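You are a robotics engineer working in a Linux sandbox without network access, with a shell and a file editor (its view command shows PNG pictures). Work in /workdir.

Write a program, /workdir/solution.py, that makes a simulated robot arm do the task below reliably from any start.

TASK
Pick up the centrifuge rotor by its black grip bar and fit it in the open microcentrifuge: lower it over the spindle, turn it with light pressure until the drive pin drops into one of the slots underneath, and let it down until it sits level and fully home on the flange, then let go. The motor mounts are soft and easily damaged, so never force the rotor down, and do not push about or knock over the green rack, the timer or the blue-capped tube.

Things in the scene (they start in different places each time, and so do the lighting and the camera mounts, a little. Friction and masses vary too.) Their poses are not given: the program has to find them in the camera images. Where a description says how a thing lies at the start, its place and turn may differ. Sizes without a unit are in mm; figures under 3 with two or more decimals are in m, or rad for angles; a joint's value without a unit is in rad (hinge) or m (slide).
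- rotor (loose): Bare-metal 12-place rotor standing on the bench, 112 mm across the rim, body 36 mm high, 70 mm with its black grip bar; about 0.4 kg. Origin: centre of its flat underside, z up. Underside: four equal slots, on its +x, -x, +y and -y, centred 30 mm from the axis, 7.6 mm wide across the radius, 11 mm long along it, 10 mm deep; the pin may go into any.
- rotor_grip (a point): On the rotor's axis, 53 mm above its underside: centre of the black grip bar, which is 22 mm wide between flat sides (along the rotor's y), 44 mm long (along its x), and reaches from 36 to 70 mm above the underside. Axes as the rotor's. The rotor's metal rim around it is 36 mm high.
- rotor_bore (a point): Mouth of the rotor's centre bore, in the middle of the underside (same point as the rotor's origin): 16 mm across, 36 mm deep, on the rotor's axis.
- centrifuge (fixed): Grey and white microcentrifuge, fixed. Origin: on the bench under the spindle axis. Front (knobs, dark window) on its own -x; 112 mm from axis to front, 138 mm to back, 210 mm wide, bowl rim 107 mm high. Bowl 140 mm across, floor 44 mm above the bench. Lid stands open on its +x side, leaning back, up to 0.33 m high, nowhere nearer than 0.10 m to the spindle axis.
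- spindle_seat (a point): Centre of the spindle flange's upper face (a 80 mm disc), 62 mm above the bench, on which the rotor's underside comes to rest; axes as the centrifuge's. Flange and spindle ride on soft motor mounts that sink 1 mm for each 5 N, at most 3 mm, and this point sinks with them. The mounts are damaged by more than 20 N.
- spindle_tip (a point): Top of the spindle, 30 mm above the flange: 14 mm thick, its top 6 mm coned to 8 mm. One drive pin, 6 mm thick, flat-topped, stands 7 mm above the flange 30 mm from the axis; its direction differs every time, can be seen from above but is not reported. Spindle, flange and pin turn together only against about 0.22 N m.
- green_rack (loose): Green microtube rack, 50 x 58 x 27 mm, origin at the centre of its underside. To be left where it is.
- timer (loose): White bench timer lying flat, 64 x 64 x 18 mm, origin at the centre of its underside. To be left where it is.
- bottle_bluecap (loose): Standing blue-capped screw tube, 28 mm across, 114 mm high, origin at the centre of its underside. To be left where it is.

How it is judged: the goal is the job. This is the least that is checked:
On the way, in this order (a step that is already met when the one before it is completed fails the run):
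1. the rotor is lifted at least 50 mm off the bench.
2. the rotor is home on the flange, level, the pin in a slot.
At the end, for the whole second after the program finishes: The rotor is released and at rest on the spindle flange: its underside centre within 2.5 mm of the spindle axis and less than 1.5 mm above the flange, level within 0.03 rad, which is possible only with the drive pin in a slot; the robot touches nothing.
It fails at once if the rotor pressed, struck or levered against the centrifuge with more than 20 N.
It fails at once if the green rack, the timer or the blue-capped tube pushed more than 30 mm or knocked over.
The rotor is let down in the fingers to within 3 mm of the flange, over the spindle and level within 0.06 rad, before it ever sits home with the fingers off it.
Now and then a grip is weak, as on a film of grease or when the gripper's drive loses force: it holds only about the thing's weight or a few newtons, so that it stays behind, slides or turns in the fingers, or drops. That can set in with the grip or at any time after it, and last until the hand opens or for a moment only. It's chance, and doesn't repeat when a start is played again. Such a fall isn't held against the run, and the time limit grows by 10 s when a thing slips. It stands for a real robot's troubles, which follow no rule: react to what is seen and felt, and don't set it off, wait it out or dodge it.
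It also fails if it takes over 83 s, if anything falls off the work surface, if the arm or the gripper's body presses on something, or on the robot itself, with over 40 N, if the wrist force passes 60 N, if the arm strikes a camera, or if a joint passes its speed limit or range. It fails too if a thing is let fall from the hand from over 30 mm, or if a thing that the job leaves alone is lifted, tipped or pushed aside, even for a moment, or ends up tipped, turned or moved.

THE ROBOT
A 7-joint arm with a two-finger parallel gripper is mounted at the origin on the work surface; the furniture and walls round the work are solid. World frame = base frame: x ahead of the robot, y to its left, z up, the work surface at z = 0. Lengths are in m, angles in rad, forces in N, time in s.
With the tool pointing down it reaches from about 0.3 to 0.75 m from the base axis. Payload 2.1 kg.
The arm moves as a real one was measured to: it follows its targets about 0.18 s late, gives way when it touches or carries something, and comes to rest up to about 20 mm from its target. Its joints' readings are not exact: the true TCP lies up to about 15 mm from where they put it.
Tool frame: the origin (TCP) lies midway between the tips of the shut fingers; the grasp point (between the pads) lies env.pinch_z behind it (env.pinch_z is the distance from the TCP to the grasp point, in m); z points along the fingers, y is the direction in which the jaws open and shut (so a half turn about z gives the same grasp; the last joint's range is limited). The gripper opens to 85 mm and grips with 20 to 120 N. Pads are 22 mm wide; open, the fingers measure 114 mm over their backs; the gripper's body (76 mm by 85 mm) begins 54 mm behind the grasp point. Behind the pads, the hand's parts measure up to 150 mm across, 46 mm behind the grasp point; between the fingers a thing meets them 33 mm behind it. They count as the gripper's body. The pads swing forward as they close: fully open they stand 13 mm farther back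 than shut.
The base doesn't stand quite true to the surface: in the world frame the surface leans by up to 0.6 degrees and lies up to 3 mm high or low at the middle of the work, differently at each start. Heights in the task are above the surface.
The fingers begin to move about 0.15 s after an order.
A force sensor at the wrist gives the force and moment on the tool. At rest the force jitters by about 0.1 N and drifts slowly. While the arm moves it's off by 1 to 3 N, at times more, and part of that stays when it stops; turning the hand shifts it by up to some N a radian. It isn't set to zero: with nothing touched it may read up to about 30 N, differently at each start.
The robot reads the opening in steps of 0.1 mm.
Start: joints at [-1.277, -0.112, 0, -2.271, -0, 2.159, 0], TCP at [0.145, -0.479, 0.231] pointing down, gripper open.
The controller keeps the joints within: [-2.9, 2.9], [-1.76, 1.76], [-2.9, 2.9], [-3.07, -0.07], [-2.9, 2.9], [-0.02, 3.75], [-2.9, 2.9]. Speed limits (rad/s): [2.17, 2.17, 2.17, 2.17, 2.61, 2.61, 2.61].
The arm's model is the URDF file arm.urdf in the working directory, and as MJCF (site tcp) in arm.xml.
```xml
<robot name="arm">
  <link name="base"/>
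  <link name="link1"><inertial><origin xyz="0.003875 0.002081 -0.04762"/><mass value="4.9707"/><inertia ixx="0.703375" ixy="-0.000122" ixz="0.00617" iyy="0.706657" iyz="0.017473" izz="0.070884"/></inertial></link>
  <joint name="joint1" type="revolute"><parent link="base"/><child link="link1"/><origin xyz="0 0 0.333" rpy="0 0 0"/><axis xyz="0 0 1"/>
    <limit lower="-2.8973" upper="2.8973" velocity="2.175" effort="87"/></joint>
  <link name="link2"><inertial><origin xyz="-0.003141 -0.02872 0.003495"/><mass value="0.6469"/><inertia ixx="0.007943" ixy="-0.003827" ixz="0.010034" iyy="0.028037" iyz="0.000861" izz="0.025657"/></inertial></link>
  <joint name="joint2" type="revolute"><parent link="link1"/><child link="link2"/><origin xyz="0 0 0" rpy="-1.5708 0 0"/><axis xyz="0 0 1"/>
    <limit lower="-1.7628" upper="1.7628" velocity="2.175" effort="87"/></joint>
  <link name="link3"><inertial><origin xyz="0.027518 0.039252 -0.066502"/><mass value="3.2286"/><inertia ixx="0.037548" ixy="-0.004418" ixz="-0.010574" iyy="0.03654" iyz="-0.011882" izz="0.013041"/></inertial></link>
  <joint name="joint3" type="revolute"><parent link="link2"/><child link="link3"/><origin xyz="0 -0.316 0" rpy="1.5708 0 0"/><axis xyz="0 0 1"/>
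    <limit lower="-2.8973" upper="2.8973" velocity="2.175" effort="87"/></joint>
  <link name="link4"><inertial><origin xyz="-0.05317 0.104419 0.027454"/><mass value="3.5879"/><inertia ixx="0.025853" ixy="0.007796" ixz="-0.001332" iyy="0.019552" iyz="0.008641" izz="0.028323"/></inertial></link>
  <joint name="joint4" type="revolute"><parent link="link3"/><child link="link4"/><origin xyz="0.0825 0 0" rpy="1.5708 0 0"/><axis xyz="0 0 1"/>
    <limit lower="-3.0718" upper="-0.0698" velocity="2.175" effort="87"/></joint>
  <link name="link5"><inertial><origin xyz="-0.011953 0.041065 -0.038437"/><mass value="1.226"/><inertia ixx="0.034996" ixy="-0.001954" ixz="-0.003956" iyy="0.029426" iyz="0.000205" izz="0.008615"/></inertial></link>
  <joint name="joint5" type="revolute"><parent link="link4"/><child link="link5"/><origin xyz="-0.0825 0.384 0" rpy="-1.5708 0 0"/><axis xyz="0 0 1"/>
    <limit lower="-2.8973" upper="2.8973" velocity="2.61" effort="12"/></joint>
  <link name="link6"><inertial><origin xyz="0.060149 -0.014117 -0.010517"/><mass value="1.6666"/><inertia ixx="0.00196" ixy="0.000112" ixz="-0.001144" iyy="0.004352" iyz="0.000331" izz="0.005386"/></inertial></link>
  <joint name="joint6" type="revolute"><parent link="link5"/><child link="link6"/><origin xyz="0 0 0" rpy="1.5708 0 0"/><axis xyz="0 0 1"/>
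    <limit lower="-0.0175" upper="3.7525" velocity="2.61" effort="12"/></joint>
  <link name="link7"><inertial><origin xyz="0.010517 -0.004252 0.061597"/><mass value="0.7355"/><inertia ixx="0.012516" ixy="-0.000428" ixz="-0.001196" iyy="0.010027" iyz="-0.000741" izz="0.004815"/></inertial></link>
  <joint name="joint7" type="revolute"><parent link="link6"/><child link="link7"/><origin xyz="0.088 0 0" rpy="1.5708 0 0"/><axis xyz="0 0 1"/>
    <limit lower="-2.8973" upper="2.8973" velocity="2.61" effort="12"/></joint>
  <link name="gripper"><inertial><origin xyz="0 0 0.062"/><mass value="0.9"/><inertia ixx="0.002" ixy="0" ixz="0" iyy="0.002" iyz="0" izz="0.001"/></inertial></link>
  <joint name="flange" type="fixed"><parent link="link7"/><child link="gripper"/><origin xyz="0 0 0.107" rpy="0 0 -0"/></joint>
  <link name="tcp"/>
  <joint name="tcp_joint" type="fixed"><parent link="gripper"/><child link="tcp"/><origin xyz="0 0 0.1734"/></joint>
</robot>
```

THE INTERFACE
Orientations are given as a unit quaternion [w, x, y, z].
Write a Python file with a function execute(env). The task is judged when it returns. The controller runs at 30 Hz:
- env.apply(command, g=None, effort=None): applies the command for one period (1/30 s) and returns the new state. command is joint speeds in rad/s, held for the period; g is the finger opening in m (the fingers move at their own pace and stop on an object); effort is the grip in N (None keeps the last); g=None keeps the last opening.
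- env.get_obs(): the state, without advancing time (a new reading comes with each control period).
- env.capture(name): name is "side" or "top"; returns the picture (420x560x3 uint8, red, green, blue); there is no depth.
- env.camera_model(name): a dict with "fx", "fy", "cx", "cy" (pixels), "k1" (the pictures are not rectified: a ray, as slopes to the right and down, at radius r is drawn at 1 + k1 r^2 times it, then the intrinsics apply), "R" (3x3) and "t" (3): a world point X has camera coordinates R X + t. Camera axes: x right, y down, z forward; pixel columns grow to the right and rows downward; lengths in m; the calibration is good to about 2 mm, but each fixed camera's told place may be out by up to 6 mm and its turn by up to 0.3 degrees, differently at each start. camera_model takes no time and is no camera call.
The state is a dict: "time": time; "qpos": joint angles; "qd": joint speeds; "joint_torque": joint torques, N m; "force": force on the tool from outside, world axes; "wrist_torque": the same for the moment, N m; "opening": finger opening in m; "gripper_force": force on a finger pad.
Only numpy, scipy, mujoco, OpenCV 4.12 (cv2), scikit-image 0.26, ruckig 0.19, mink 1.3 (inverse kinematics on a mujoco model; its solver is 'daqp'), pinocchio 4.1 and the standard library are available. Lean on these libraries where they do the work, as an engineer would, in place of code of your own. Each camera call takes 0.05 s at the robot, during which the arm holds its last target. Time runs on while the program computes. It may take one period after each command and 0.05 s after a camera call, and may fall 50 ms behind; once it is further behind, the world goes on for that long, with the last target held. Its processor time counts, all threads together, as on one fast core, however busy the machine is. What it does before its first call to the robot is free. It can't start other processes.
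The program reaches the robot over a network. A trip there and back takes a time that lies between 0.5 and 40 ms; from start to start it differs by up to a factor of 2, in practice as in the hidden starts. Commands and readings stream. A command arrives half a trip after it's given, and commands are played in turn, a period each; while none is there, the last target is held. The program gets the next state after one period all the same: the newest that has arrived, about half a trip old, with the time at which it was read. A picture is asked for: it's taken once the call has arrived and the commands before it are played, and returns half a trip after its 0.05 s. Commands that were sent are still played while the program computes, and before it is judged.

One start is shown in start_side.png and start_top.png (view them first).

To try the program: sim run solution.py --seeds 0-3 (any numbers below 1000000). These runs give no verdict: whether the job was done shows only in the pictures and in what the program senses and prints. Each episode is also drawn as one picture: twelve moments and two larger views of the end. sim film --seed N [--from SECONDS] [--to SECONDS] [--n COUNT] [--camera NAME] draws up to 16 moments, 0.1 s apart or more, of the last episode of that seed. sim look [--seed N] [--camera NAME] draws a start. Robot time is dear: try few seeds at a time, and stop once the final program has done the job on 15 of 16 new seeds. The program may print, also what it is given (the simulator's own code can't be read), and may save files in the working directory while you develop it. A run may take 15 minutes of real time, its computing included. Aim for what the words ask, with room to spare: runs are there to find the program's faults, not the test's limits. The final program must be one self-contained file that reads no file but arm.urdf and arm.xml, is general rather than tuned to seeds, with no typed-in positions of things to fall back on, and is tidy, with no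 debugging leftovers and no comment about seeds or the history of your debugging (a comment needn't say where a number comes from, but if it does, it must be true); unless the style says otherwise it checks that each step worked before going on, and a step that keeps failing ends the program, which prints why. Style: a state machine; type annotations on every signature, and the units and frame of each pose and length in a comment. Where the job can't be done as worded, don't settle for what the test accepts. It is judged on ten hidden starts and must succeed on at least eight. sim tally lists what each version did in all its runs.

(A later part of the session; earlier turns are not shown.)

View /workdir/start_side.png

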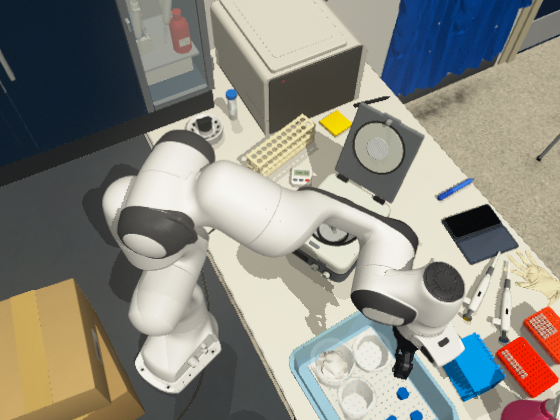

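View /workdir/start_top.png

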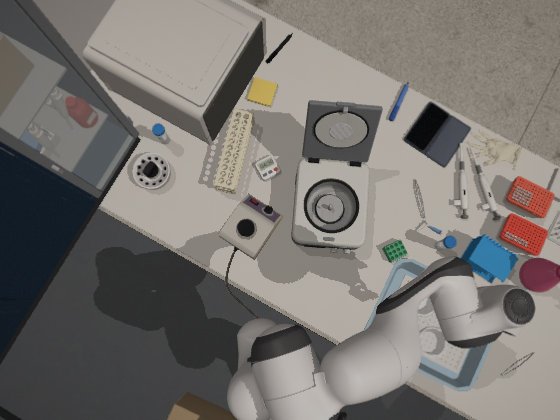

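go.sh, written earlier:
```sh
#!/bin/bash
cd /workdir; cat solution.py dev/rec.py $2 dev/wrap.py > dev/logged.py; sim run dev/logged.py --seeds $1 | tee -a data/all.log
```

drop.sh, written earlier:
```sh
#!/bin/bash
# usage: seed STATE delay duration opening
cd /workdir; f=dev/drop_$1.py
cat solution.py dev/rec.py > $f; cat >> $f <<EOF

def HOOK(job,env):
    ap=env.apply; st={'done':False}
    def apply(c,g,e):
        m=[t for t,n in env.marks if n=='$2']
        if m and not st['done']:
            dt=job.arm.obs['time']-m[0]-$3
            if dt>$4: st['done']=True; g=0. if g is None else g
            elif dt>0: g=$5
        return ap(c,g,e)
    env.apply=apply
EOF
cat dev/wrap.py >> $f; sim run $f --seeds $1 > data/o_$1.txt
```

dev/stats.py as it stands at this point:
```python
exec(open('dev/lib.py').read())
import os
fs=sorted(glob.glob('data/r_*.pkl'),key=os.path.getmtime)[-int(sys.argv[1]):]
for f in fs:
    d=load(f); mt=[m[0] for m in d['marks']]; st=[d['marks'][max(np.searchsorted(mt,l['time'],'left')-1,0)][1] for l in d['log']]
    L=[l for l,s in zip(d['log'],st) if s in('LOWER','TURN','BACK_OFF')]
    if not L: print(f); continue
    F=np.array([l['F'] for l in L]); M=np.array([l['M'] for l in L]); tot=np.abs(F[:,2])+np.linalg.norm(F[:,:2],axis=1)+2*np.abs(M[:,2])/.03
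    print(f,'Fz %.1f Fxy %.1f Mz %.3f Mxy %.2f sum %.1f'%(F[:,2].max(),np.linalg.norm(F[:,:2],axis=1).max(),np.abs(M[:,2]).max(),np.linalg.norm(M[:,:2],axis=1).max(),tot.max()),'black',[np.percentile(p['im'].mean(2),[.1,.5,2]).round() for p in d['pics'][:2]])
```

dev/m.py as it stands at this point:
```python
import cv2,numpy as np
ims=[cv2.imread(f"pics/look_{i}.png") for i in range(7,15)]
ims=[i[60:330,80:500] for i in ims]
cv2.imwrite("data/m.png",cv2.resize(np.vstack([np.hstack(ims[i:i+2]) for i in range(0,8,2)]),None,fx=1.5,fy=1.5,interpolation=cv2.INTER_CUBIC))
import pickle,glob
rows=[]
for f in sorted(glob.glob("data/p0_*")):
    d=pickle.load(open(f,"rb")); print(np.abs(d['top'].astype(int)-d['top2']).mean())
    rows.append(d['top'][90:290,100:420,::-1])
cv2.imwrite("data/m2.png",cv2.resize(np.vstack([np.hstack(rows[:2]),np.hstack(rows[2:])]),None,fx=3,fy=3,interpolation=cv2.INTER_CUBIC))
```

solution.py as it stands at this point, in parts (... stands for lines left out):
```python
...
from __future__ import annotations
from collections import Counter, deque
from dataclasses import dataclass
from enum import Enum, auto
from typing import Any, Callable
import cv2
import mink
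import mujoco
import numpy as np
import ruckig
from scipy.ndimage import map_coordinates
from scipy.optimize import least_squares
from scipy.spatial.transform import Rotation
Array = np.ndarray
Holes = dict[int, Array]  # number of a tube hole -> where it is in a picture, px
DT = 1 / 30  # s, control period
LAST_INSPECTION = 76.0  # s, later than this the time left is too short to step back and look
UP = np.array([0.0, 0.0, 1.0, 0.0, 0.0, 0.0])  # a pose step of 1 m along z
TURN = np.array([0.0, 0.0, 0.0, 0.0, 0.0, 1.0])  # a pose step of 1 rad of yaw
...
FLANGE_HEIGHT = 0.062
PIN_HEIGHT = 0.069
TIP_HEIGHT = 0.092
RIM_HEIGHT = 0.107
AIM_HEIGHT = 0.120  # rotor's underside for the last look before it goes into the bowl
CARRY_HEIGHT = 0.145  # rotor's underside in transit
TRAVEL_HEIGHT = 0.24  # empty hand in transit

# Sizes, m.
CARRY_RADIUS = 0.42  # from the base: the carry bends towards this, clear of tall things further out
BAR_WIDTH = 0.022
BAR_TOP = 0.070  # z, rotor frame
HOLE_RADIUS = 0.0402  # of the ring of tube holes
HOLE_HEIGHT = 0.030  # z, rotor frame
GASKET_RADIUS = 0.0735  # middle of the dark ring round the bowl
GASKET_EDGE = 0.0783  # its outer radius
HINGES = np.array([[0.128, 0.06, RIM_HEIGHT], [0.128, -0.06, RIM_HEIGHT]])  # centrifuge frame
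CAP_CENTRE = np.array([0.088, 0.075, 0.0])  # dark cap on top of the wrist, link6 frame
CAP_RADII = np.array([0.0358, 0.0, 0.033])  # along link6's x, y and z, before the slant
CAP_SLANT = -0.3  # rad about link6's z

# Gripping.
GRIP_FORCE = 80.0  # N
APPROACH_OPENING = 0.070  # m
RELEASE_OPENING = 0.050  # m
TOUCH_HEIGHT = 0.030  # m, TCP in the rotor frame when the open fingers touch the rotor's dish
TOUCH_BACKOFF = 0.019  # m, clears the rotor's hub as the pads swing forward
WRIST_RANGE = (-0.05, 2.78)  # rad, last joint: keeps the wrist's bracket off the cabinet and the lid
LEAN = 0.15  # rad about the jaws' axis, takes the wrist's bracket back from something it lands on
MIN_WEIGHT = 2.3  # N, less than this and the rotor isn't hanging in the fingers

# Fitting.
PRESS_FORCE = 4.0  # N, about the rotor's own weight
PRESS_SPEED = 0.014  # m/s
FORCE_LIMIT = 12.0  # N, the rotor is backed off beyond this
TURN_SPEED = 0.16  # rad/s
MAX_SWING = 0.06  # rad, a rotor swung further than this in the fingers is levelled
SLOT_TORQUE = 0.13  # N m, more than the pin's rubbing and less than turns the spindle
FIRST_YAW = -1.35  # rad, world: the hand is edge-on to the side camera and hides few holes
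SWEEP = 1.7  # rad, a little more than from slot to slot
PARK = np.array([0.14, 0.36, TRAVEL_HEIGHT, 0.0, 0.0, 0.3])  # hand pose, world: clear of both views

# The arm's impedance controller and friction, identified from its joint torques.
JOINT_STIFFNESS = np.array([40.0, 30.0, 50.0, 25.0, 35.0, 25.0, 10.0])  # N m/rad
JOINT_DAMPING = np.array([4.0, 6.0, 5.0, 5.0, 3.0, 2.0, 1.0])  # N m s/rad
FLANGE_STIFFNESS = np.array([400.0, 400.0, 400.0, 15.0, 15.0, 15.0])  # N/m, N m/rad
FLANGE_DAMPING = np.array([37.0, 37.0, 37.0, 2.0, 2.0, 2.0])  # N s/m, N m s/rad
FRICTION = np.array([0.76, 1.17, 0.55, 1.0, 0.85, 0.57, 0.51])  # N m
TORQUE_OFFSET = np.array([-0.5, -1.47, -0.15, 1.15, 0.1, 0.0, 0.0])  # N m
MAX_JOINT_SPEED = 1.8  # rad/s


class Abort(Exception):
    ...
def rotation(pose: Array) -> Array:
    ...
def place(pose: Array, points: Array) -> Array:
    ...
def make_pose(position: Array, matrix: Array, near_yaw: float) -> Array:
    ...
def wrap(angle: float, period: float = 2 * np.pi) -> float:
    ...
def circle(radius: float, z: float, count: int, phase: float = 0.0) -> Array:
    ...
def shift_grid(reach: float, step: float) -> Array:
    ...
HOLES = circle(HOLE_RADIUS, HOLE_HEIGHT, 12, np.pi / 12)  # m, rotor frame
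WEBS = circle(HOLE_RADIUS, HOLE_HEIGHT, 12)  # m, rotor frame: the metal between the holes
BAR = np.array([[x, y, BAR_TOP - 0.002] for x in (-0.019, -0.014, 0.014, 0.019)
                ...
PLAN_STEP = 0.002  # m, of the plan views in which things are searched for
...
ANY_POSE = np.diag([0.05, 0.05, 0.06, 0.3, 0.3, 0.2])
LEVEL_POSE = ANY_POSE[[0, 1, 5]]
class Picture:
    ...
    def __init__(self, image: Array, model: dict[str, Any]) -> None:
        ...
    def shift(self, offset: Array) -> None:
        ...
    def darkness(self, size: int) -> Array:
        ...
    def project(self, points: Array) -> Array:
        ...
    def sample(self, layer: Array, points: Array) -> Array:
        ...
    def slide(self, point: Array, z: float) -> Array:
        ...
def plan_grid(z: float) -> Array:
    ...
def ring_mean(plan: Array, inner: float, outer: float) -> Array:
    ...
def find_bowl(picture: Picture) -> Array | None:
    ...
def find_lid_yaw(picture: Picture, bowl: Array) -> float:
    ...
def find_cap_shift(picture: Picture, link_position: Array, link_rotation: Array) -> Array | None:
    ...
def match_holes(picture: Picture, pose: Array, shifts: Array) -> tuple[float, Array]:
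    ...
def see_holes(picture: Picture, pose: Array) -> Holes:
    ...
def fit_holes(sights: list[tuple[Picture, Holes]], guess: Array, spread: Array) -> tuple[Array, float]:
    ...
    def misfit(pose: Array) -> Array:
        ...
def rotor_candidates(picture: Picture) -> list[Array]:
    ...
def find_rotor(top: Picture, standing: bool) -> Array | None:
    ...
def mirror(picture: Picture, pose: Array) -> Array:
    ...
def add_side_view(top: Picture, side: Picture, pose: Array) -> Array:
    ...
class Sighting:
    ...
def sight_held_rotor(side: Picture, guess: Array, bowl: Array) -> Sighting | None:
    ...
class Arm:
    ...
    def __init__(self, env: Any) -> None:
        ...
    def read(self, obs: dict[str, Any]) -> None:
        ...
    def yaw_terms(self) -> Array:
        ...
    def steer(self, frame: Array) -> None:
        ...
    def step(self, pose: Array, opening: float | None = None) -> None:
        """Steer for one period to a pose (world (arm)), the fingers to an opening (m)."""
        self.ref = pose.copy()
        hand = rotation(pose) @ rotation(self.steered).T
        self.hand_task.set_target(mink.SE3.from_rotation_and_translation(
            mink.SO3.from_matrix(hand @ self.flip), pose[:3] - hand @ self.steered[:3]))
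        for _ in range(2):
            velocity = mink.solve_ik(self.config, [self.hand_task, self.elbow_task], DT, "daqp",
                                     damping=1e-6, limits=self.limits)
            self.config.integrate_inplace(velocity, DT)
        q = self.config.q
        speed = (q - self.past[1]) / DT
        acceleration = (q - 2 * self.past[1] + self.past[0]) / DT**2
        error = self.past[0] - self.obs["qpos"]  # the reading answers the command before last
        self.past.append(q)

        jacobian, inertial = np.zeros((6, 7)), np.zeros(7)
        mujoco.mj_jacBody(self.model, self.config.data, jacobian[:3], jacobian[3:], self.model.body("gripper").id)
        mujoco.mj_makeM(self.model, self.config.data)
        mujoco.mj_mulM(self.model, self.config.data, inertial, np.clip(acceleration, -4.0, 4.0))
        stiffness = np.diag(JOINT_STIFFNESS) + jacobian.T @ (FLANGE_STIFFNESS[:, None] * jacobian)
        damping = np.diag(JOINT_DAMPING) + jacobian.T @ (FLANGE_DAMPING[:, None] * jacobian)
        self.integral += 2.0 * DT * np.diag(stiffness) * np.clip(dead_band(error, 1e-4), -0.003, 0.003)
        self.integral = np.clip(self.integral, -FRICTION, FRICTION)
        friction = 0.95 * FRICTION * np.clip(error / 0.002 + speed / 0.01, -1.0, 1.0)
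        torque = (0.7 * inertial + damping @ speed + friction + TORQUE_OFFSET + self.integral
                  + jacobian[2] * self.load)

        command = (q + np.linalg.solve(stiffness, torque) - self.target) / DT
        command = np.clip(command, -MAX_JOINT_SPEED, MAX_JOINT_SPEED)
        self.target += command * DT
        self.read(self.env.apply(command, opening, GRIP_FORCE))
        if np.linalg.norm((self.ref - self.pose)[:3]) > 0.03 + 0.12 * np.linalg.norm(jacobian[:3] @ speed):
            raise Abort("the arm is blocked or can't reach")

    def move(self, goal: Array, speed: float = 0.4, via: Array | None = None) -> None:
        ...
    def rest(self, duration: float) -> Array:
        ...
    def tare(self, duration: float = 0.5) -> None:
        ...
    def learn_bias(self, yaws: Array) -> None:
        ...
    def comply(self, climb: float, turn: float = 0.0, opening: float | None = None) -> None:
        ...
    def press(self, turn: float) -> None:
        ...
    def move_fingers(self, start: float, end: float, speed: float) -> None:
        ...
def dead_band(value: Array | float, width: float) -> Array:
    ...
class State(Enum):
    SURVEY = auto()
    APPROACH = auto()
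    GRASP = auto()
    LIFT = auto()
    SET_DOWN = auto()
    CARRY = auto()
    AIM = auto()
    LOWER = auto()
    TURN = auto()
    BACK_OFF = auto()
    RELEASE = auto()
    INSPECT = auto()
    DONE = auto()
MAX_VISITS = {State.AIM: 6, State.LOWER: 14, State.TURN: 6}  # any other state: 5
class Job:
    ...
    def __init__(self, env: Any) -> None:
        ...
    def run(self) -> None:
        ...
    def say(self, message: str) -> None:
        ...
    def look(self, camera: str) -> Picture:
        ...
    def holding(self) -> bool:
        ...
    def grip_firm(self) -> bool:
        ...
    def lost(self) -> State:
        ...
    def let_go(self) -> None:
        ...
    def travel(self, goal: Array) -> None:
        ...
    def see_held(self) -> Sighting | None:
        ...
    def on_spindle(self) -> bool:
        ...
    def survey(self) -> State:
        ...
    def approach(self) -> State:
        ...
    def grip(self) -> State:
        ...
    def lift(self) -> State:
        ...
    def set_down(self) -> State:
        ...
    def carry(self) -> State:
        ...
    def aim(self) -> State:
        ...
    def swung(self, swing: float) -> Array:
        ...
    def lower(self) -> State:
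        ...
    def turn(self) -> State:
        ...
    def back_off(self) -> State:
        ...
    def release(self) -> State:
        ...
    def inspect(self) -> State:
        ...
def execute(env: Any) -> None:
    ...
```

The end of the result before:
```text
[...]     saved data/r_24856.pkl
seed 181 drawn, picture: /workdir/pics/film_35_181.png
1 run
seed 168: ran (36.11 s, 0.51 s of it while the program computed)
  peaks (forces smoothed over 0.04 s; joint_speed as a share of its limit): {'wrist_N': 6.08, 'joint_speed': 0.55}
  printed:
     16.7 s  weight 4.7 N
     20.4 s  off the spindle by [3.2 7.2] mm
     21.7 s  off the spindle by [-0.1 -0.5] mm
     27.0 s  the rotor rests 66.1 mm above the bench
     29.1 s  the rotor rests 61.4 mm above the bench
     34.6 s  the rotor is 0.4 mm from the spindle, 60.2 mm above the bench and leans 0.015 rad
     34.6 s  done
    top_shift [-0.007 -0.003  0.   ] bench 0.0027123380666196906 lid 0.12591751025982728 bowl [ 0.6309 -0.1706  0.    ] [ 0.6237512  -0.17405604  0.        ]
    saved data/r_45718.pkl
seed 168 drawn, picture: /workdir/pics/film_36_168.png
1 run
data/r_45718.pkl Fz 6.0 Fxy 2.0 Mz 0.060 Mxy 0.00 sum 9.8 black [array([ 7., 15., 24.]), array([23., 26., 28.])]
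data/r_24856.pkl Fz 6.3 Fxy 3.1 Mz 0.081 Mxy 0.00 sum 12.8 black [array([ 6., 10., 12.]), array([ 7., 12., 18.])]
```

```bash
cd /workdir; dev/drop.sh 23 CARRY 0.6 0.06 0.0235 & dev/drop.sh 24 LIFT 1.45 0.4 0.025 & dev/drop.sh 25 CARRY 1.65 0.4 0.025 & dev/drop.sh 26 CARRY 0.45 0.4 0.025 & wait; cat data/o_{23,24,25,26}.txt | grep -v -E '  (SURVEY|GRASP|LOWER|TURN|RELEASE)+$'; python3 dev/stats.py 4
```

```bash
cd /workdir; sed -n '/^class State/,$p' solution.py; awk 'length>120{print FILENAME": "FNR": "length}' solution.py
```

```text
seed 23: ran (45.56 s, 0.54 s of it while the program computed)
  peaks (forces smoothed over 0.04 s; joint_speed as a share of its limit): {'wrist_N': 6.04, 'joint_speed': 0.53}
  printed:
      5.5 s  APPROACH
     16.3 s  LIFT
     17.2 s  weight 4.4 N
     18.2 s  CARRY
     20.2 s  AIM
     20.6 s  off the spindle by [-11.3  -3.1] mm
     21.9 s  off the spindle by [0.6 0.4] mm
     24.6 s  the rotor rests 103.5 mm above the bench
     25.1 s  AIM
     25.5 s  off the spindle by [7.8 1.6] mm
     26.3 s  off the spindle by [-1.6 -0.9] mm
     29.8 s  the rotor rests 69.3 mm above the bench
     38.5 s  the rotor rests 62.5 mm above the bench
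     40.2 s  INSPECT
     44.0 s  the rotor is 1.0 mm from the spindle, 60.6 mm above the bench and leans 0.012 rad
     44.0 s  done
    top_shift [ 0.001 -0.003  0.   ] bench -0.0021846493663215047 lid -0.30542280255077686 bowl [ 0.4891 -0.2041  0.    ] [ 0.48423898 -0.198729    0.        ]
    saved data/r_53381.pkl
seed 23 drawn, picture: /workdir/pics/film_37_23.png
1 run
seed 24: ran (56.51 s, 0.96 s of it while the program computed)
  peaks (forces smoothed over 0.04 s; joint_speed as a share of its limit): {'wrist_N': 5.51, 'joint_speed': 0.6}
  printed:
      5.5 s  APPROACH
     16.2 s  LIFT
     17.1 s  weight 3.9 N
     18.1 s  SET_DOWN
     18.1 s  the grip is poor
     19.3 s  the rotor has slipped out of the fingers
     21.0 s  INSPECT
     24.0 s  the rotor is 591.6 mm from the spindle, 1.3 mm above the bench and leans 0.034 rad
     24.0 s  APPROACH
     33.3 s  LIFT
     34.2 s  weight 3.7 N
     35.3 s  CARRY
     37.7 s  AIM
     38.1 s  off the spindle by [1.1 5.2] mm
     39.3 s  off the spindle by [ 0.1 -0.3] mm
     44.6 s  the rotor rests 65.9 mm above the bench
     49.4 s  the rotor rests 61.6 mm above the bench
     51.1 s  INSPECT
     54.9 s  the rotor is 0.7 mm from the spindle, 60.6 mm above the bench and leans 0.008 rad
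     54.9 s  done
    top_shift [-0.008  0.006  0.   ] bench 0.0012346102798605346 lid 0.09498614539816341 bowl [ 0.5112 -0.2252  0.    ] [ 0.51657408 -0.24064725  0.        ]
    saved data/r_1596.pkl
seed 24 drawn, picture: /workdir/pics/film_38_24.png
1 run
seed 25: ran (59.93 s, 0.78 s of it while the program computed)
  peaks (forces smoothed over 0.04 s; joint_speed as a share of its limit): {'wrist_N': 6.14, 'joint_speed': 0.61}
  printed:
      5.5 s  APPROACH
     17.2 s  LIFT
     18.1 s  weight 3.3 N
     19.1 s  CARRY
     21.4 s  AIM
     21.7 s  the rotor has slipped out of the fingers
     23.4 s  INSPECT
     26.1 s  the rotor is 0.6 mm from the spindle, 64.5 mm above the bench and leans 0.075 rad
     26.1 s  APPROACH
     38.1 s  LIFT
     40.0 s  weight 3.4 N
     40.7 s  CARRY
     41.4 s  AIM
     41.8 s  the rotor has swung -0.08 rad in the fingers
     42.9 s  off the spindle by [-1.4 -1.4] mm
     44.1 s  off the spindle by [ 0.2 -1.1] mm
     49.5 s  the rotor rests 67.3 mm above the bench
     52.9 s  the rotor rests 61.9 mm above the bench
     54.6 s  INSPECT
     58.3 s  the rotor is 1.5 mm from the spindle, 60.3 mm above the bench and leans 0.030 rad
     58.3 s  done
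    top_shift [-0.006  0.003  0.   ] bench -0.003980695566362602 lid -0.08037998652511957 bowl [ 0.5393 -0.1971  0.    ] [ 0.54553322 -0.1926058   0.        ]
    saved data/r_44643.pkl
seed 25 drawn, picture: /workdir/pics/film_39_25.png
1 run
seed 26: ran (62.93 s, 0.94 s of it while the program computed)
  peaks (forces smoothed over 0.04 s; joint_speed as a share of its limit): {'wrist_N': 6.32, 'joint_speed': 0.52}
  printed:
      5.5 s  APPROACH
     16.7 s  LIFT
     17.5 s  weight 4.6 N
     18.6 s  CARRY
     20.9 s  AIM
     21.3 s  the rotor has slipped out of the fingers
     22.9 s  INSPECT
     25.9 s  the rotor is 455.6 mm from the spindle, -4.0 mm above the bench and leans 0.016 rad
     25.9 s  APPROACH
     35.7 s  LIFT
     36.6 s  weight 4.7 N
     37.6 s  CARRY
     39.6 s  AIM
     40.0 s  off the spindle by [-5.3 -0.7] mm
     41.3 s  off the spindle by [ 0.6 -0. ] mm
     46.3 s  the rotor rests 69.8 mm above the bench
     55.8 s  the rotor rests 61.4 mm above the bench
     57.5 s  INSPECT
     61.3 s  the rotor is 0.7 mm from the spindle, 60.4 mm above the bench and leans 0.011 rad
     61.3 s  done
    top_shift [-0.007  0.003  0.   ] bench -0.005661585137563992 lid 0.058376221229893166 bowl [ 0.4575 -0.2052  0.    ] [ 0.46180376 -0.20926431  0.        ]
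    saved data/r_19669.pkl
seed 26 drawn, picture: /workdir/pics/film_40_26.png
1 run
data/r_53381.pkl Fz 5.8 Fxy 2.8 Mz 0.057 Mxy 0.00 sum 10.8 black [array([ 6., 10., 13.]), array([ 7., 13., 18.])]
data/r_44643.pkl Fz 5.9 Fxy 1.5 Mz 0.058 Mxy 0.00 sum 8.3 black [array([15., 16., 19.]), array([13., 15., 16.])]
data/r_1596.pkl Fz 5.3 Fxy 2.1 Mz 0.052 Mxy 0.00 sum 9.8 black [array([4., 6., 8.]), array([ 6.,  9., 11.])]
data/r_19669.pkl Fz 5.7 Fxy 3.0 Mz 0.063 Mxy 0.00 sum 11.1 black [array([11., 13., 15.]), array([ 7., 12., 16.])]
```

```text
class State(Enum):
    SURVEY = auto()
    APPROACH = auto()
    GRASP = auto()
    LIFT = auto()
    SET_DOWN = auto()
    CARRY = auto()
    AIM = auto()
    LOWER = auto()
    TURN = auto()
    BACK_OFF = auto()
    RELEASE = auto()
    INSPECT = auto()
    DONE = auto()


MAX_VISITS = {State.AIM: 6, State.LOWER: 14, State.TURN: 6}  # any other state: 5


class Job:
    """The state machine. Each state's method does one step, checks it and names the next state."""

    def __init__(self, env: Any) -> None:
        self.env = env
        self.arm = Arm(env)
        self.bowl_top = np.zeros(3)  # m, world (top): on the bench under the spindle
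        self.bowl_side: Array | None = None  # the same in world (side)
        self.lid_yaw = 0.0  # rad, world: from the spindle to the lid
        self.rotor = np.zeros(6)  # pose where it was last seen lying, world (top)
        self.grasp = np.zeros(6)  # the same in world (arm), with the yaw at which it's gripped
        self.top_shift = np.zeros(3)  # m, from world (arm) to world (top)
        self.bench: float | None = None  # m, world (arm): height of the bench, as felt
        self.tips = np.zeros(6)  # pose in the hand frame, at the TCP, of the axes that are laid along the rotor's
        self.slot_felt = False  # the pin has been felt to enter a slot
        self.let_down = False  # the rotor has been let down on the flange in the fingers

    def run(self) -> None:
        """Step through the states until the job is done or a step has failed too often."""
        steps: dict[State, Callable[[], State]] = {
            State.SURVEY: self.survey, State.APPROACH: self.approach, State.GRASP: self.grip,
            State.LIFT: self.lift, State.SET_DOWN: self.set_down, State.CARRY: self.carry,
            State.AIM: self.aim, State.LOWER: self.lower, State.TURN: self.turn,
            State.BACK_OFF: self.back_off, State.RELEASE: self.release, State.INSPECT: self.inspect}
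        visits: Counter[State] = Counter()
        state = State.SURVEY
        while state is not State.DONE:
            visits[state] += 1
            if visits[state] > MAX_VISITS.get(state, 5):
                raise Abort(f"{state.name} has been tried {visits[state] - 1} times")
            self.say(state.name)
            state = steps[state]()

    def say(self, message: str) -> None:
        """Print a message with the time."""
        print(f"{self.arm.obs['time']:5.1f} s  {message}")

    def look(self, camera: str) -> Picture:
        """Take a picture, and with it a fresh state of the arm."""
        image = self.env.capture(camera)
        self.arm.read(self.env.get_obs())
        return Picture(image, self.env.camera_model(camera))

    def holding(self) -> bool:
        """Whether the bar is between the pads."""
        return abs(self.arm.obs["opening"] - BAR_WIDTH) < 0.006

    def grip_firm(self) -> bool:
        """Whether the pads press on the bar as ordered."""
        return self.holding() and self.arm.obs["gripper_force"] > 0.5 * GRIP_FORCE

    def lost(self) -> State:
        """Note that the rotor has left the fingers; it has to be looked for."""
        self.say("the rotor has slipped out of the fingers")
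        self.let_go()
        return State.INSPECT

    def let_go(self) -> None:
        """Open the fingers and draw the hand back along them."""
        arm = self.arm
        arm.steer(np.zeros(6))
        arm.ref, arm.load = arm.pose.copy(), 0.0
        for opening in np.linspace(arm.obs["opening"], max(RELEASE_OPENING, arm.obs["opening"] + 0.01), 15):
            arm.step(arm.ref, opening)
        arm.rest(0.3)
        if arm.obs["opening"] < RELEASE_OPENING - 0.01:
            raise Abort("the fingers don't open")
        arm.move(np.r_[place(arm.ref, 0.045 * UP[:3]), arm.ref[3:]], 0.08)

    def travel(self, goal: Array) -> None:
        """Move the empty hand to a pose (world (arm)), over the clutter and clear of the base."""
        arm = self.arm
        if arm.ref[2] < TRAVEL_HEIGHT - 0.02:
            arm.move(np.r_[arm.ref[:2], TRAVEL_HEIGHT, 0.0, 0.0, arm.ref[5]])
        middle = (arm.ref + goal)[:3] / 2
        outwards = 2 * max(0.35 / np.linalg.norm(middle[:2]) - 1, 0.0) * np.r_[middle[:2], 0.0]
        arm.move(goal, via=middle + outwards)

    def see_held(self) -> Sighting | None:
        """Look at the held rotor with the side camera, taking its height from the arm."""
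        side = self.look("side")
        shift = self.top_shift + self.bowl_side - self.bowl_top - UP[:3] * self.bench  # m, world (arm) to (side)
        return sight_held_rotor(side, self.arm.pose + np.r_[shift, 0.0, 0.0, 0.0], self.bowl_side)

    def on_spindle(self) -> bool:
        """Whether the rotor was last seen with the spindle in its bore."""
        return np.linalg.norm((self.rotor[:3] - self.bowl_top)[:2]) < 0.005 and self.rotor[2] < TIP_HEIGHT - 0.01

    def survey(self) -> State:
        """Find the centrifuge and the rotor, and get to know the wrist sensor."""
        top = self.look("top")
        bowl, rotor = find_bowl(top), find_rotor(top, standing=True)
        if bowl is None or rotor is None:
            self.say(f"can't see the {'centrifuge' if bowl is None else 'rotor'}")
            self.travel(PARK)
            return State.SURVEY
        self.bowl_top, self.lid_yaw, self.rotor = bowl, find_lid_yaw(top, bowl), rotor
        self.arm.learn_bias(FIRST_YAW + np.linspace(0.0, SWEEP, 3))
        return State.APPROACH

    def approach(self) -> State:
        """Bring the open hand over the grip bar, correcting for where the top camera sees the wrist."""
        arm = self.arm
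        if not 0.28 < np.linalg.norm(self.rotor[:2]) < 0.78:
            raise Abort("the rotor is out of reach")
        # WRIST_RANGE is a little short of a half turn; the pads take a bar that is slightly askew.
        bearing, middle = np.arctan2(self.rotor[1], self.rotor[0]), np.mean(WRIST_RANGE)
        last_joint = np.clip(middle + wrap(bearing - self.rotor[5] - middle, np.pi), *WRIST_RANGE)
        self.grasp = np.r_[self.rotor[:5], bearing - last_joint]
        if self.on_spindle():
            self.grasp[3:5] = 0.0  # a leaning hand would lever the bore against the spindle
        hover = np.r_[place(self.grasp, 0.14 * UP[:3]), self.grasp[3:]]
        arm.step(arm.ref, APPROACH_OPENING)
        self.travel(np.r_[hover[:2], max(hover[2], 0.2), hover[3:]])
        arm.rest(0.3)

        if self.bowl_side is None:
            self.bowl_side = find_bowl(self.look("side"))
            if self.bowl_side is None or np.linalg.norm(self.bowl_side - self.bowl_top) > 0.04:
                raise Abort("the side camera doesn't show the bowl")
        top, wrist = self.look("top"), arm.data.body("link6")
        shift = find_cap_shift(top, wrist.xpos, wrist.xmat.reshape(3, 3))
        if shift is None:
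            self.say("can't see the wrist; going by the joint readings")
        else:
            self.top_shift = shift
        self.grasp[:3] -= self.top_shift
        arm.steer(self.tips)
        arm.move(np.r_[place(self.grasp, 0.115 * UP[:3]), self.grasp[3:]])
        return State.GRASP

    def grip(self) -> State:
        """Feel for the rotor's dish with the open fingers, back off and close on the bar."""
        arm = self.arm
        axis = np.r_[rotation(self.grasp)[:, 2], 0.0, 0.0, 0.0]
        arm.step(arm.ref, APPROACH_OPENING)
        arm.tare()
        speed, pushes = 0.0, 0  # m/s; periods in a row with something pushing back
        while pushes < 3:
            gap = (arm.ref - self.grasp) @ axis - TOUCH_HEIGHT  # m
            if gap < -0.035:
                self.say("the fingers found no rotor")
                self.let_go()
                return State.INSPECT
            speed = min(speed + 0.1 * DT, np.interp(gap, [0.015, 0.03], [0.015, 0.04]))
            arm.step(arm.ref - axis * DT * speed)
            pushes = pushes + 1 if arm.force @ axis[:3] > 1.7 else 0
        if gap > 0.025:
            self.say("the hand has come down on something too early")
            self.tips[4] = LEAN
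            self.let_go()
            return State.INSPECT
        arm.move(self.grasp + axis * ((arm.pose - self.grasp) @ axis + TOUCH_BACKOFF), 0.08)
        arm.tare(0.4)
        arm.move_fingers(APPROACH_OPENING, 2 * BAR_WIDTH, 0.08)
        arm.move_fingers(2 * BAR_WIDTH, BAR_WIDTH - 0.003, 0.012 if self.on_spindle() else 0.04)
        arm.step(arm.ref, 0.0)
        arm.rest(0.4)
        if not self.holding():
            self.say(f"the fingers closed to {1000 * arm.obs['opening']:.0f} mm, which isn't the bar")
            self.let_go()
            return State.INSPECT
        arm.steer(np.r_[place(self.tips, -UP[:3] * (TOUCH_HEIGHT + TOUCH_BACKOFF)), self.tips[3:]])
        self.grasp = arm.pose.copy()
        if self.bench is None:
            self.bench = self.grasp[2]
        self.slot_felt = False
        return State.LIFT if self.grip_firm() else State.SET_DOWN

    def lift(self) -> State:
        """Ease the rotor off its support, weigh it, and raise it to carrying height."""
        arm = self.arm
        in_bowl = np.linalg.norm((self.rotor[:3] - self.bowl_top)[:2]) < 0.04
        while arm.ref[2] < self.grasp[2] + (0.04 if in_bowl else 0.012):
            arm.load = min(arm.load + 0.5, 3.7)
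            arm.comply(0.03)
            if not self.grip_firm() or arm.force[2] < -FORCE_LIMIT:
                return State.SET_DOWN
        weight = (arm.yaw_terms() @ arm.bias - arm.rest(0.4))[2]
        self.say(f"weight {weight:.1f} N")
        if weight < MIN_WEIGHT or not self.grip_firm():
            return State.SET_DOWN
        arm.load = weight
        arm.move(np.r_[arm.ref[:2], max(CARRY_HEIGHT + self.bench, arm.ref[2] + 0.02), 0.0, 0.0, arm.ref[5]])
        if not self.holding():
            return self.lost()
        return State.CARRY if self.grip_firm() else State.SET_DOWN

    def set_down(self) -> State:
        """Put a poorly held rotor back where it was picked up, to grip it afresh."""
        arm = self.arm
        self.say("the grip is poor")
        if arm.ref[2] > self.grasp[2] + 0.06:
            arm.move(self.grasp + UP * 0.045, 0.25)
            arm.rest(0.2)
        while self.holding() and arm.ref[2] > self.grasp[2] and arm.force[2] < 2.0:
            arm.comply(-0.02)
        if not self.holding():
            return self.lost()
        arm.steer(self.tips)
        arm.load = 0.0
        arm.move_fingers(BAR_WIDTH, APPROACH_OPENING, 0.1)
        arm.move(np.r_[place(self.grasp, 0.06 * UP[:3]), self.grasp[3:]], 0.08)
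        return State.GRASP

    def carry(self) -> State:
        """Carry the rotor over the bowl, curving in from the base's side, away from the lid."""
        arm = self.arm
        goal = np.r_[self.bowl_top - self.top_shift + UP[:3] * (CARRY_HEIGHT + self.bench), 0.0, 0.0, FIRST_YAW]
        via = (arm.ref + goal)[:3] / 2
        span = np.linalg.norm((arm.ref - goal)[:2])
        inwards = np.clip(np.linalg.norm(via[:2]) - CARRY_RADIUS, 0.0, 0.4 * span)
        via[:2] *= 1 - inwards / np.linalg.norm(via[:2])
        lid = np.array([np.cos(self.lid_yaw), np.sin(self.lid_yaw), 0.0])
        arm.move(goal, via=via - lid * max((via - goal[:3]) @ lid + 0.06 * span, 0.0))
        return State.AIM

    def aim(self) -> State:
        """Level the rotor and centre it over the spindle, as the side camera sees the two."""
        arm = self.arm
        for attempt in range(1, 6):
            arm.rest(0.35)
            if not self.holding():
                return self.lost()
            seen = self.see_held()
            if seen is None:
                self.say("can't make out the rotor in the hand")
                arm.move(np.r_[arm.ref[:5], FIRST_YAW + 0.2 * attempt])
            elif abs(seen.swing) > MAX_SWING:
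                self.say(f"the rotor has swung {seen.swing:.2f} rad in the fingers")
                arm.steer(self.swung(seen.swing))
                arm.move(np.r_[arm.ref[:3], 0.0, 0.0, arm.ref[5]])
            else:
                self.say(f"off the spindle by {np.round(1000 * seen.miss, 1)} mm")
                low = arm.ref[2] < self.bench + AIM_HEIGHT + 0.001
                z = min(arm.ref[2], self.bench + AIM_HEIGHT)
                arm.move(np.r_[arm.pose[:2] - seen.miss, z, 0.0, 0.0, arm.ref[5]], 0.04)
                if low and np.linalg.norm(seen.miss) < 0.004:
                    arm.tare(0.4)
                    return State.LOWER
        return State.AIM

    def swung(self, swing: float) -> Array:
        """Pose of the rotor in the hand frame after a swing (rad) about the jaws' axis."""
        frame = self.arm.steered + np.r_[0.0, 0.0, 0.0, 0.0, swing, 0.0]
        frame[:3] += HOLE_HEIGHT * (rotation(self.arm.steered) - rotation(frame))[:, 2]
        return frame

    def lower(self) -> State:
        """Let the rotor down until it rests on something, and see what that is."""
        arm = self.arm
        heights: deque[float] = deque(maxlen=12)  # m, world (arm), while the rotor bears on something
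        for _ in range(round(10.0 / DT)):
            arm.press(turn=np.clip(dead_band(arm.torque, 0.05), -0.1, 0.1))
            if not self.holding():
                return self.lost()
            if np.linalg.norm(arm.force) > FORCE_LIMIT or arm.pose[2] - self.bench < FLANGE_HEIGHT - 0.02:
                return State.BACK_OFF
            if arm.force[2] > 0.6 * PRESS_FORCE:
                heights.append(arm.pose[2])
            if len(heights) == heights.maxlen and np.ptp(heights) < 0.0005:
                break
        seen = self.see_held()
        if seen is None:
            return State.BACK_OFF
        self.say(f"the rotor rests {1000 * seen.height:.1f} mm above the bench")
        if seen.height > (TIP_HEIGHT + PIN_HEIGHT) / 2:
            # The bore has missed. The spindle's tip gives the true height, which the aim depends on.
            arm.steer(arm.steered + UP * (self.bench + TIP_HEIGHT - arm.pose[2]))
            arm.move(arm.pose + UP * 0.007, 0.04)
            return State.AIM
        if seen.height < FLANGE_HEIGHT + (0.0045 if self.slot_felt else 0.0025):
            return State.RELEASE
        return State.TURN

    def turn(self) -> State:
        """Turn the rotor on the pin until it sinks or the pin bears on the side of a slot."""
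        arm = self.arm
        level, last_yaw = arm.pose[2], min(arm.ref[5] + SWEEP, FIRST_YAW + 2 * SWEEP)
        self.slot_felt = False
        for _ in range(round(1.6 * SWEEP / TURN_SPEED / DT)):
            # The load falls when the pin meets a slot, and the turn waits for the rotor to sink.
            arm.press(turn=TURN_SPEED if arm.force[2] > 0.5 * PRESS_FORCE else 0.0)
            if not self.holding():
                return self.lost()
            if arm.pose[2] < level - 0.003 or arm.torque < -SLOT_TORQUE:
                self.slot_felt = True
                return State.LOWER
            if np.linalg.norm(arm.force) > FORCE_LIMIT or arm.ref[5] > last_yaw:
                break
        self.say("found no slot")
        return State.BACK_OFF

    def back_off(self) -> State:
        """Draw the rotor off the spindle to aim again."""
        arm = self.arm
        while arm.ref[2] - self.bench < AIM_HEIGHT:
            arm.comply(0.025, turn=np.clip(dead_band(arm.torque, 0.05), -0.1, 0.1))
            if arm.force[2] < -FORCE_LIMIT:
                raise Abort("the rotor is jammed on the spindle")
        arm.move(np.r_[arm.ref[:2], AIM_HEIGHT + self.bench, 0.0, 0.0, FIRST_YAW])
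        self.slot_felt = False
        return State.AIM

    def release(self) -> State:
        """Let go of the seated rotor."""
        self.let_down = True
        self.let_go()
        return State.INSPECT if self.arm.obs["time"] < LAST_INSPECTION else State.DONE

    def inspect(self) -> State:
        """With the arm out of the way, see whether the rotor is home or has to be picked up again."""
        self.travel(PARK)
        self.arm.rest(0.2)
        top, side = self.look("top"), self.look("side")
        pose = find_rotor(top, standing=False)
        if pose is None:
            self.say("can't see the rotor upright anywhere")
            return State.INSPECT
        side.shift(self.bowl_top - self.bowl_side)
        self.rotor = add_side_view(top, side, pose)
        miss, lean = np.linalg.norm((self.rotor[:3] - self.bowl_top)[:2]), np.linalg.norm(self.rotor[3:5])
        self.say(f"the rotor is {1000 * miss:.1f} mm from the spindle, {1000 * self.rotor[2]:.1f} mm above "
                 f"the bench and leans {lean:.3f} rad")
        if self.let_down and self.on_spindle() and self.rotor[2] < FLANGE_HEIGHT + 0.001 and lean < 0.07:
            return State.DONE
        if self.rotor[2] < 0.025 and lean < 0.08:
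            standing = find_rotor(top, standing=True)
            self.rotor = self.rotor if standing is None else standing
        self.let_down = False
        return State.APPROACH


def execute(env: Any) -> None:
    """Pick up the rotor, fit it on the spindle and let go."""
    job = Job(env)
    try:
        job.run()
        job.say("done: the rotor is home on the flange")
    except Abort as reason:
        job.say(f"stopped: {reason}")
```

```bash
cd /workdir; python3 - <<'E'
s=open('solution.py').read()
def rep(a,b):
    global s
    assert s.count(a)==1,(s.count(a),a); s=s.replace(a,b)
s=s.replace("FLANGE_STIFFNESS","CARTESIAN_STIFFNESS").replace("FLANGE_DAMPING","CARTESIAN_DAMPING").replace("State.GRASP","State.GRIP").replace("    GRASP = auto()","    GRIP = auto()")
rep('''        """Whether the bar is between the pads."""
        return abs(self.arm.obs["opening"] - BAR_WIDTH) < 0.006
''','''        """Whether there is something between the pads."""
        return self.arm.obs["opening"] > BAR_WIDTH - OPENING_TOLERANCE

    def on_flats(self) -> bool:
        """Whether the pads lie on the bar's flat sides."""
        return abs(self.arm.obs["opening"] - BAR_WIDTH) < OPENING_TOLERANCE
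''')
rep('return self.holding() and self.arm.obs["gripper_force"]','return self.on_flats() and self.arm.obs["gripper_force"]')
rep("""        if not self.holding():
            self.say(f"the fingers closed""","""        if not self.on_flats():
            self.say(f"the fingers closed""")
rep("""            if not self.holding():
                return self.lost()
            if arm.pose[2] < level""","""            if not self.on_flats():
                return self.lost()
            if arm.pose[2] < level""")
rep("RELEASE_OPENING = 0.050  # m\n","RELEASE_OPENING = 0.050  # m\nOPENING_TOLERANCE = 0.006  # m\n")
l="CARRY_RADIUS = 0.42  # from the base: the carry bends towards this, clear of tall things further out\n"
rep(l,""); rep("MIN_WEIGHT =","CARRY_RADIUS = 0.42  # m from the base: the carry bends towards this, clear of tall things further out\nMIN_WEIGHT =")
rep("# Gripping.","# Gripping and carrying.")
rep("# pose in the hand frame, at the TCP, of the axes that are laid along the rotor's","# pose in the hand frame, at the TCP, that is lined up with the rotor to grip it")
rep('"""Note that the rotor has left the fingers; it has to be looked for."""','"""Note that the fingers have lost their hold; the rotor has to be looked for."""')
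rep("""        if self.rotor[2] < 0.025 and lean < 0.08:
""","""        if self.rotor[2] < 0.025 and lean < 0.08:  # on the bench, which fixes the pose better
""")
rep("""        if seen.height < FLANGE_HEIGHT + (0.0045""","""        # On the pin it would stand 7 mm higher; the picture must be clearer if no slot has been felt.
        if seen.height < FLANGE_HEIGHT + (0.0045""")
rep("""        via = (arm.ref + goal)[:3] / 2
        span = np.linalg.norm((arm.ref - goal)[:2])
""","""        via = (arm.ref + goal)[:3] / 2  # m, world (arm)
        span = np.linalg.norm((arm.ref - goal)[:2])  # m
""")
rep("""        middle = (arm.ref + goal)[:3] / 2
""","""        middle = (arm.ref + goal)[:3] / 2  # m, world (arm)
""")
rep("self.grasp[3:]]\n        arm.step(arm.ref, APPROACH_OPENING)","self.grasp[3:]]  # hand pose, world\n        arm.step(arm.ref, APPROACH_OPENING)")
rep("TOUCH_HEIGHT  # m\n","TOUCH_HEIGHT  # m, to where the touch is expected\n")
rep("FIRST_YAW + 2 * SWEEP)\n","FIRST_YAW + 2 * SWEEP)  # m, rad; world (arm)\n")
rep('''    """The state machine. Each state's method does one step, checks it and names the next state."""''','''    """The state machine. Each state's method does one step, checks it and names the next state.

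    While the rotor is in the fingers it is the arm's steered frame, so arm.ref and arm.pose are its poses.
    """''')
open('solution.py','w').write(s)
E
cat > dev/loose.py <<'E'

def HOOK(job,env):
    ap=env.apply; st={'done':False}
    def apply(c,g,e):
        if any(n=='TURN' for t,n in env.marks) and not st['done']:
            if g is not None and g>.024: st['done']=True
            else: g=.0225
        return ap(c,g,e)
    env.apply=apply
E
dev/go.sh 27-28 dev/loose.py | grep -v -E '  (SURVEY|GRIP|LIFT|CARRY)+$'; python3 dev/stats.py 2
python3 - <<'E'
exec(open('dev/lib.py').read())
o=[]
for f in sorted(glob.glob('data/r_*.pkl')):
    d=load(f); t=[p['im'].astype(int) for p in d['pics'] if p['cam']=='top']
    if d['pics'][-1]['tag']!='INSPECT': continue
    o.append(np.clip(np.abs(t[0]-t[-1]).max(2)*5,0,255).astype(np.uint8)[70:290,100:440])
o=o[:35]; o+=[o[0]*0]*(35-len(o)); cv2.imwrite('data/m.png',np.vstack([np.hstack(o[i:i+5]) for i in range(0,35,5)]))
E
```

View /workdir/data/m.png

```text
seed 27: ran (45.58 s, 0.52 s of it while the program computed)
  peaks (forces smoothed over 0.04 s; joint_speed as a share of its limit): {'wrist_N': 6.25, 'joint_speed': 0.62}
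  printed:
      5.5 s  APPROACH
     16.2 s  SET_DOWN
     16.2 s  the grip is poor
     23.0 s  weight 4.8 N
     26.5 s  AIM
     26.9 s  off the spindle by [3.5 3.6] mm
     28.2 s  off the spindle by [0.1 0.2] mm
     28.8 s  LOWER
     33.7 s  the rotor rests 66.3 mm above the bench
     33.7 s  TURN
     38.0 s  LOWER
     38.4 s  the rotor rests 61.6 mm above the bench
     38.4 s  RELEASE
     40.1 s  INSPECT
     44.0 s  the rotor is 1.5 mm from the spindle, 60.3 mm above the bench and leans 0.030 rad
     44.0 s  done
    top_shift [ 0.    -0.001  0.   ] bench 0.0009119487537745524 lid -0.0880852588751021 bowl [ 0.6673 -0.205   0.    ] [ 0.65917227 -0.20329236  0.        ]
    saved data/r_50002.pkl
seed 28: ran (38.51 s, 0.47 s of it while the program computed)
  peaks (forces smoothed over 0.04 s; joint_speed as a share of its limit): {'wrist_N': 5.29, 'joint_speed': 0.57}
  printed:
      5.5 s  APPROACH
     17.1 s  weight 3.9 N
     20.7 s  AIM
     21.1 s  off the spindle by [0.9 3.8] mm
     22.3 s  off the spindle by [ 0.3 -0.7] mm
     22.9 s  LOWER
     27.4 s  the rotor rests 69.2 mm above the bench
     27.4 s  TURN
     30.9 s  LOWER
     31.5 s  the rotor rests 61.1 mm above the bench
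     31.5 s  RELEASE
     33.1 s  INSPECT
     37.0 s  the rotor is 1.3 mm from the spindle, 61.0 mm above the bench and leans 0.019 rad
     37.0 s  done
    top_shift [-0.005  0.007  0.   ] bench 0.0012006326781847723 lid -0.2903903868952134 bowl [ 0.5216 -0.2458  0.    ] [ 0.51753032 -0.25018612  0.        ]
    saved data/r_24623.pkl
seed 27 drawn, picture: /workdir/pics/film_42_27.png
seed 28 drawn, picture: /workdir/pics/film_42_28.png
2 run
data/r_24623.pkl Fz 6.2 Fxy 3.1 Mz 0.161 Mxy 0.00 sum 18.4 black [array([ 7., 10., 13.]), array([ 7., 13., 16.])]
data/r_50002.pkl Fz 5.0 Fxy 3.0 Mz 0.219 Mxy 0.00 sum 18.6 black [array([ 6., 10., 13.]), array([ 6., 12., 16.])]
```

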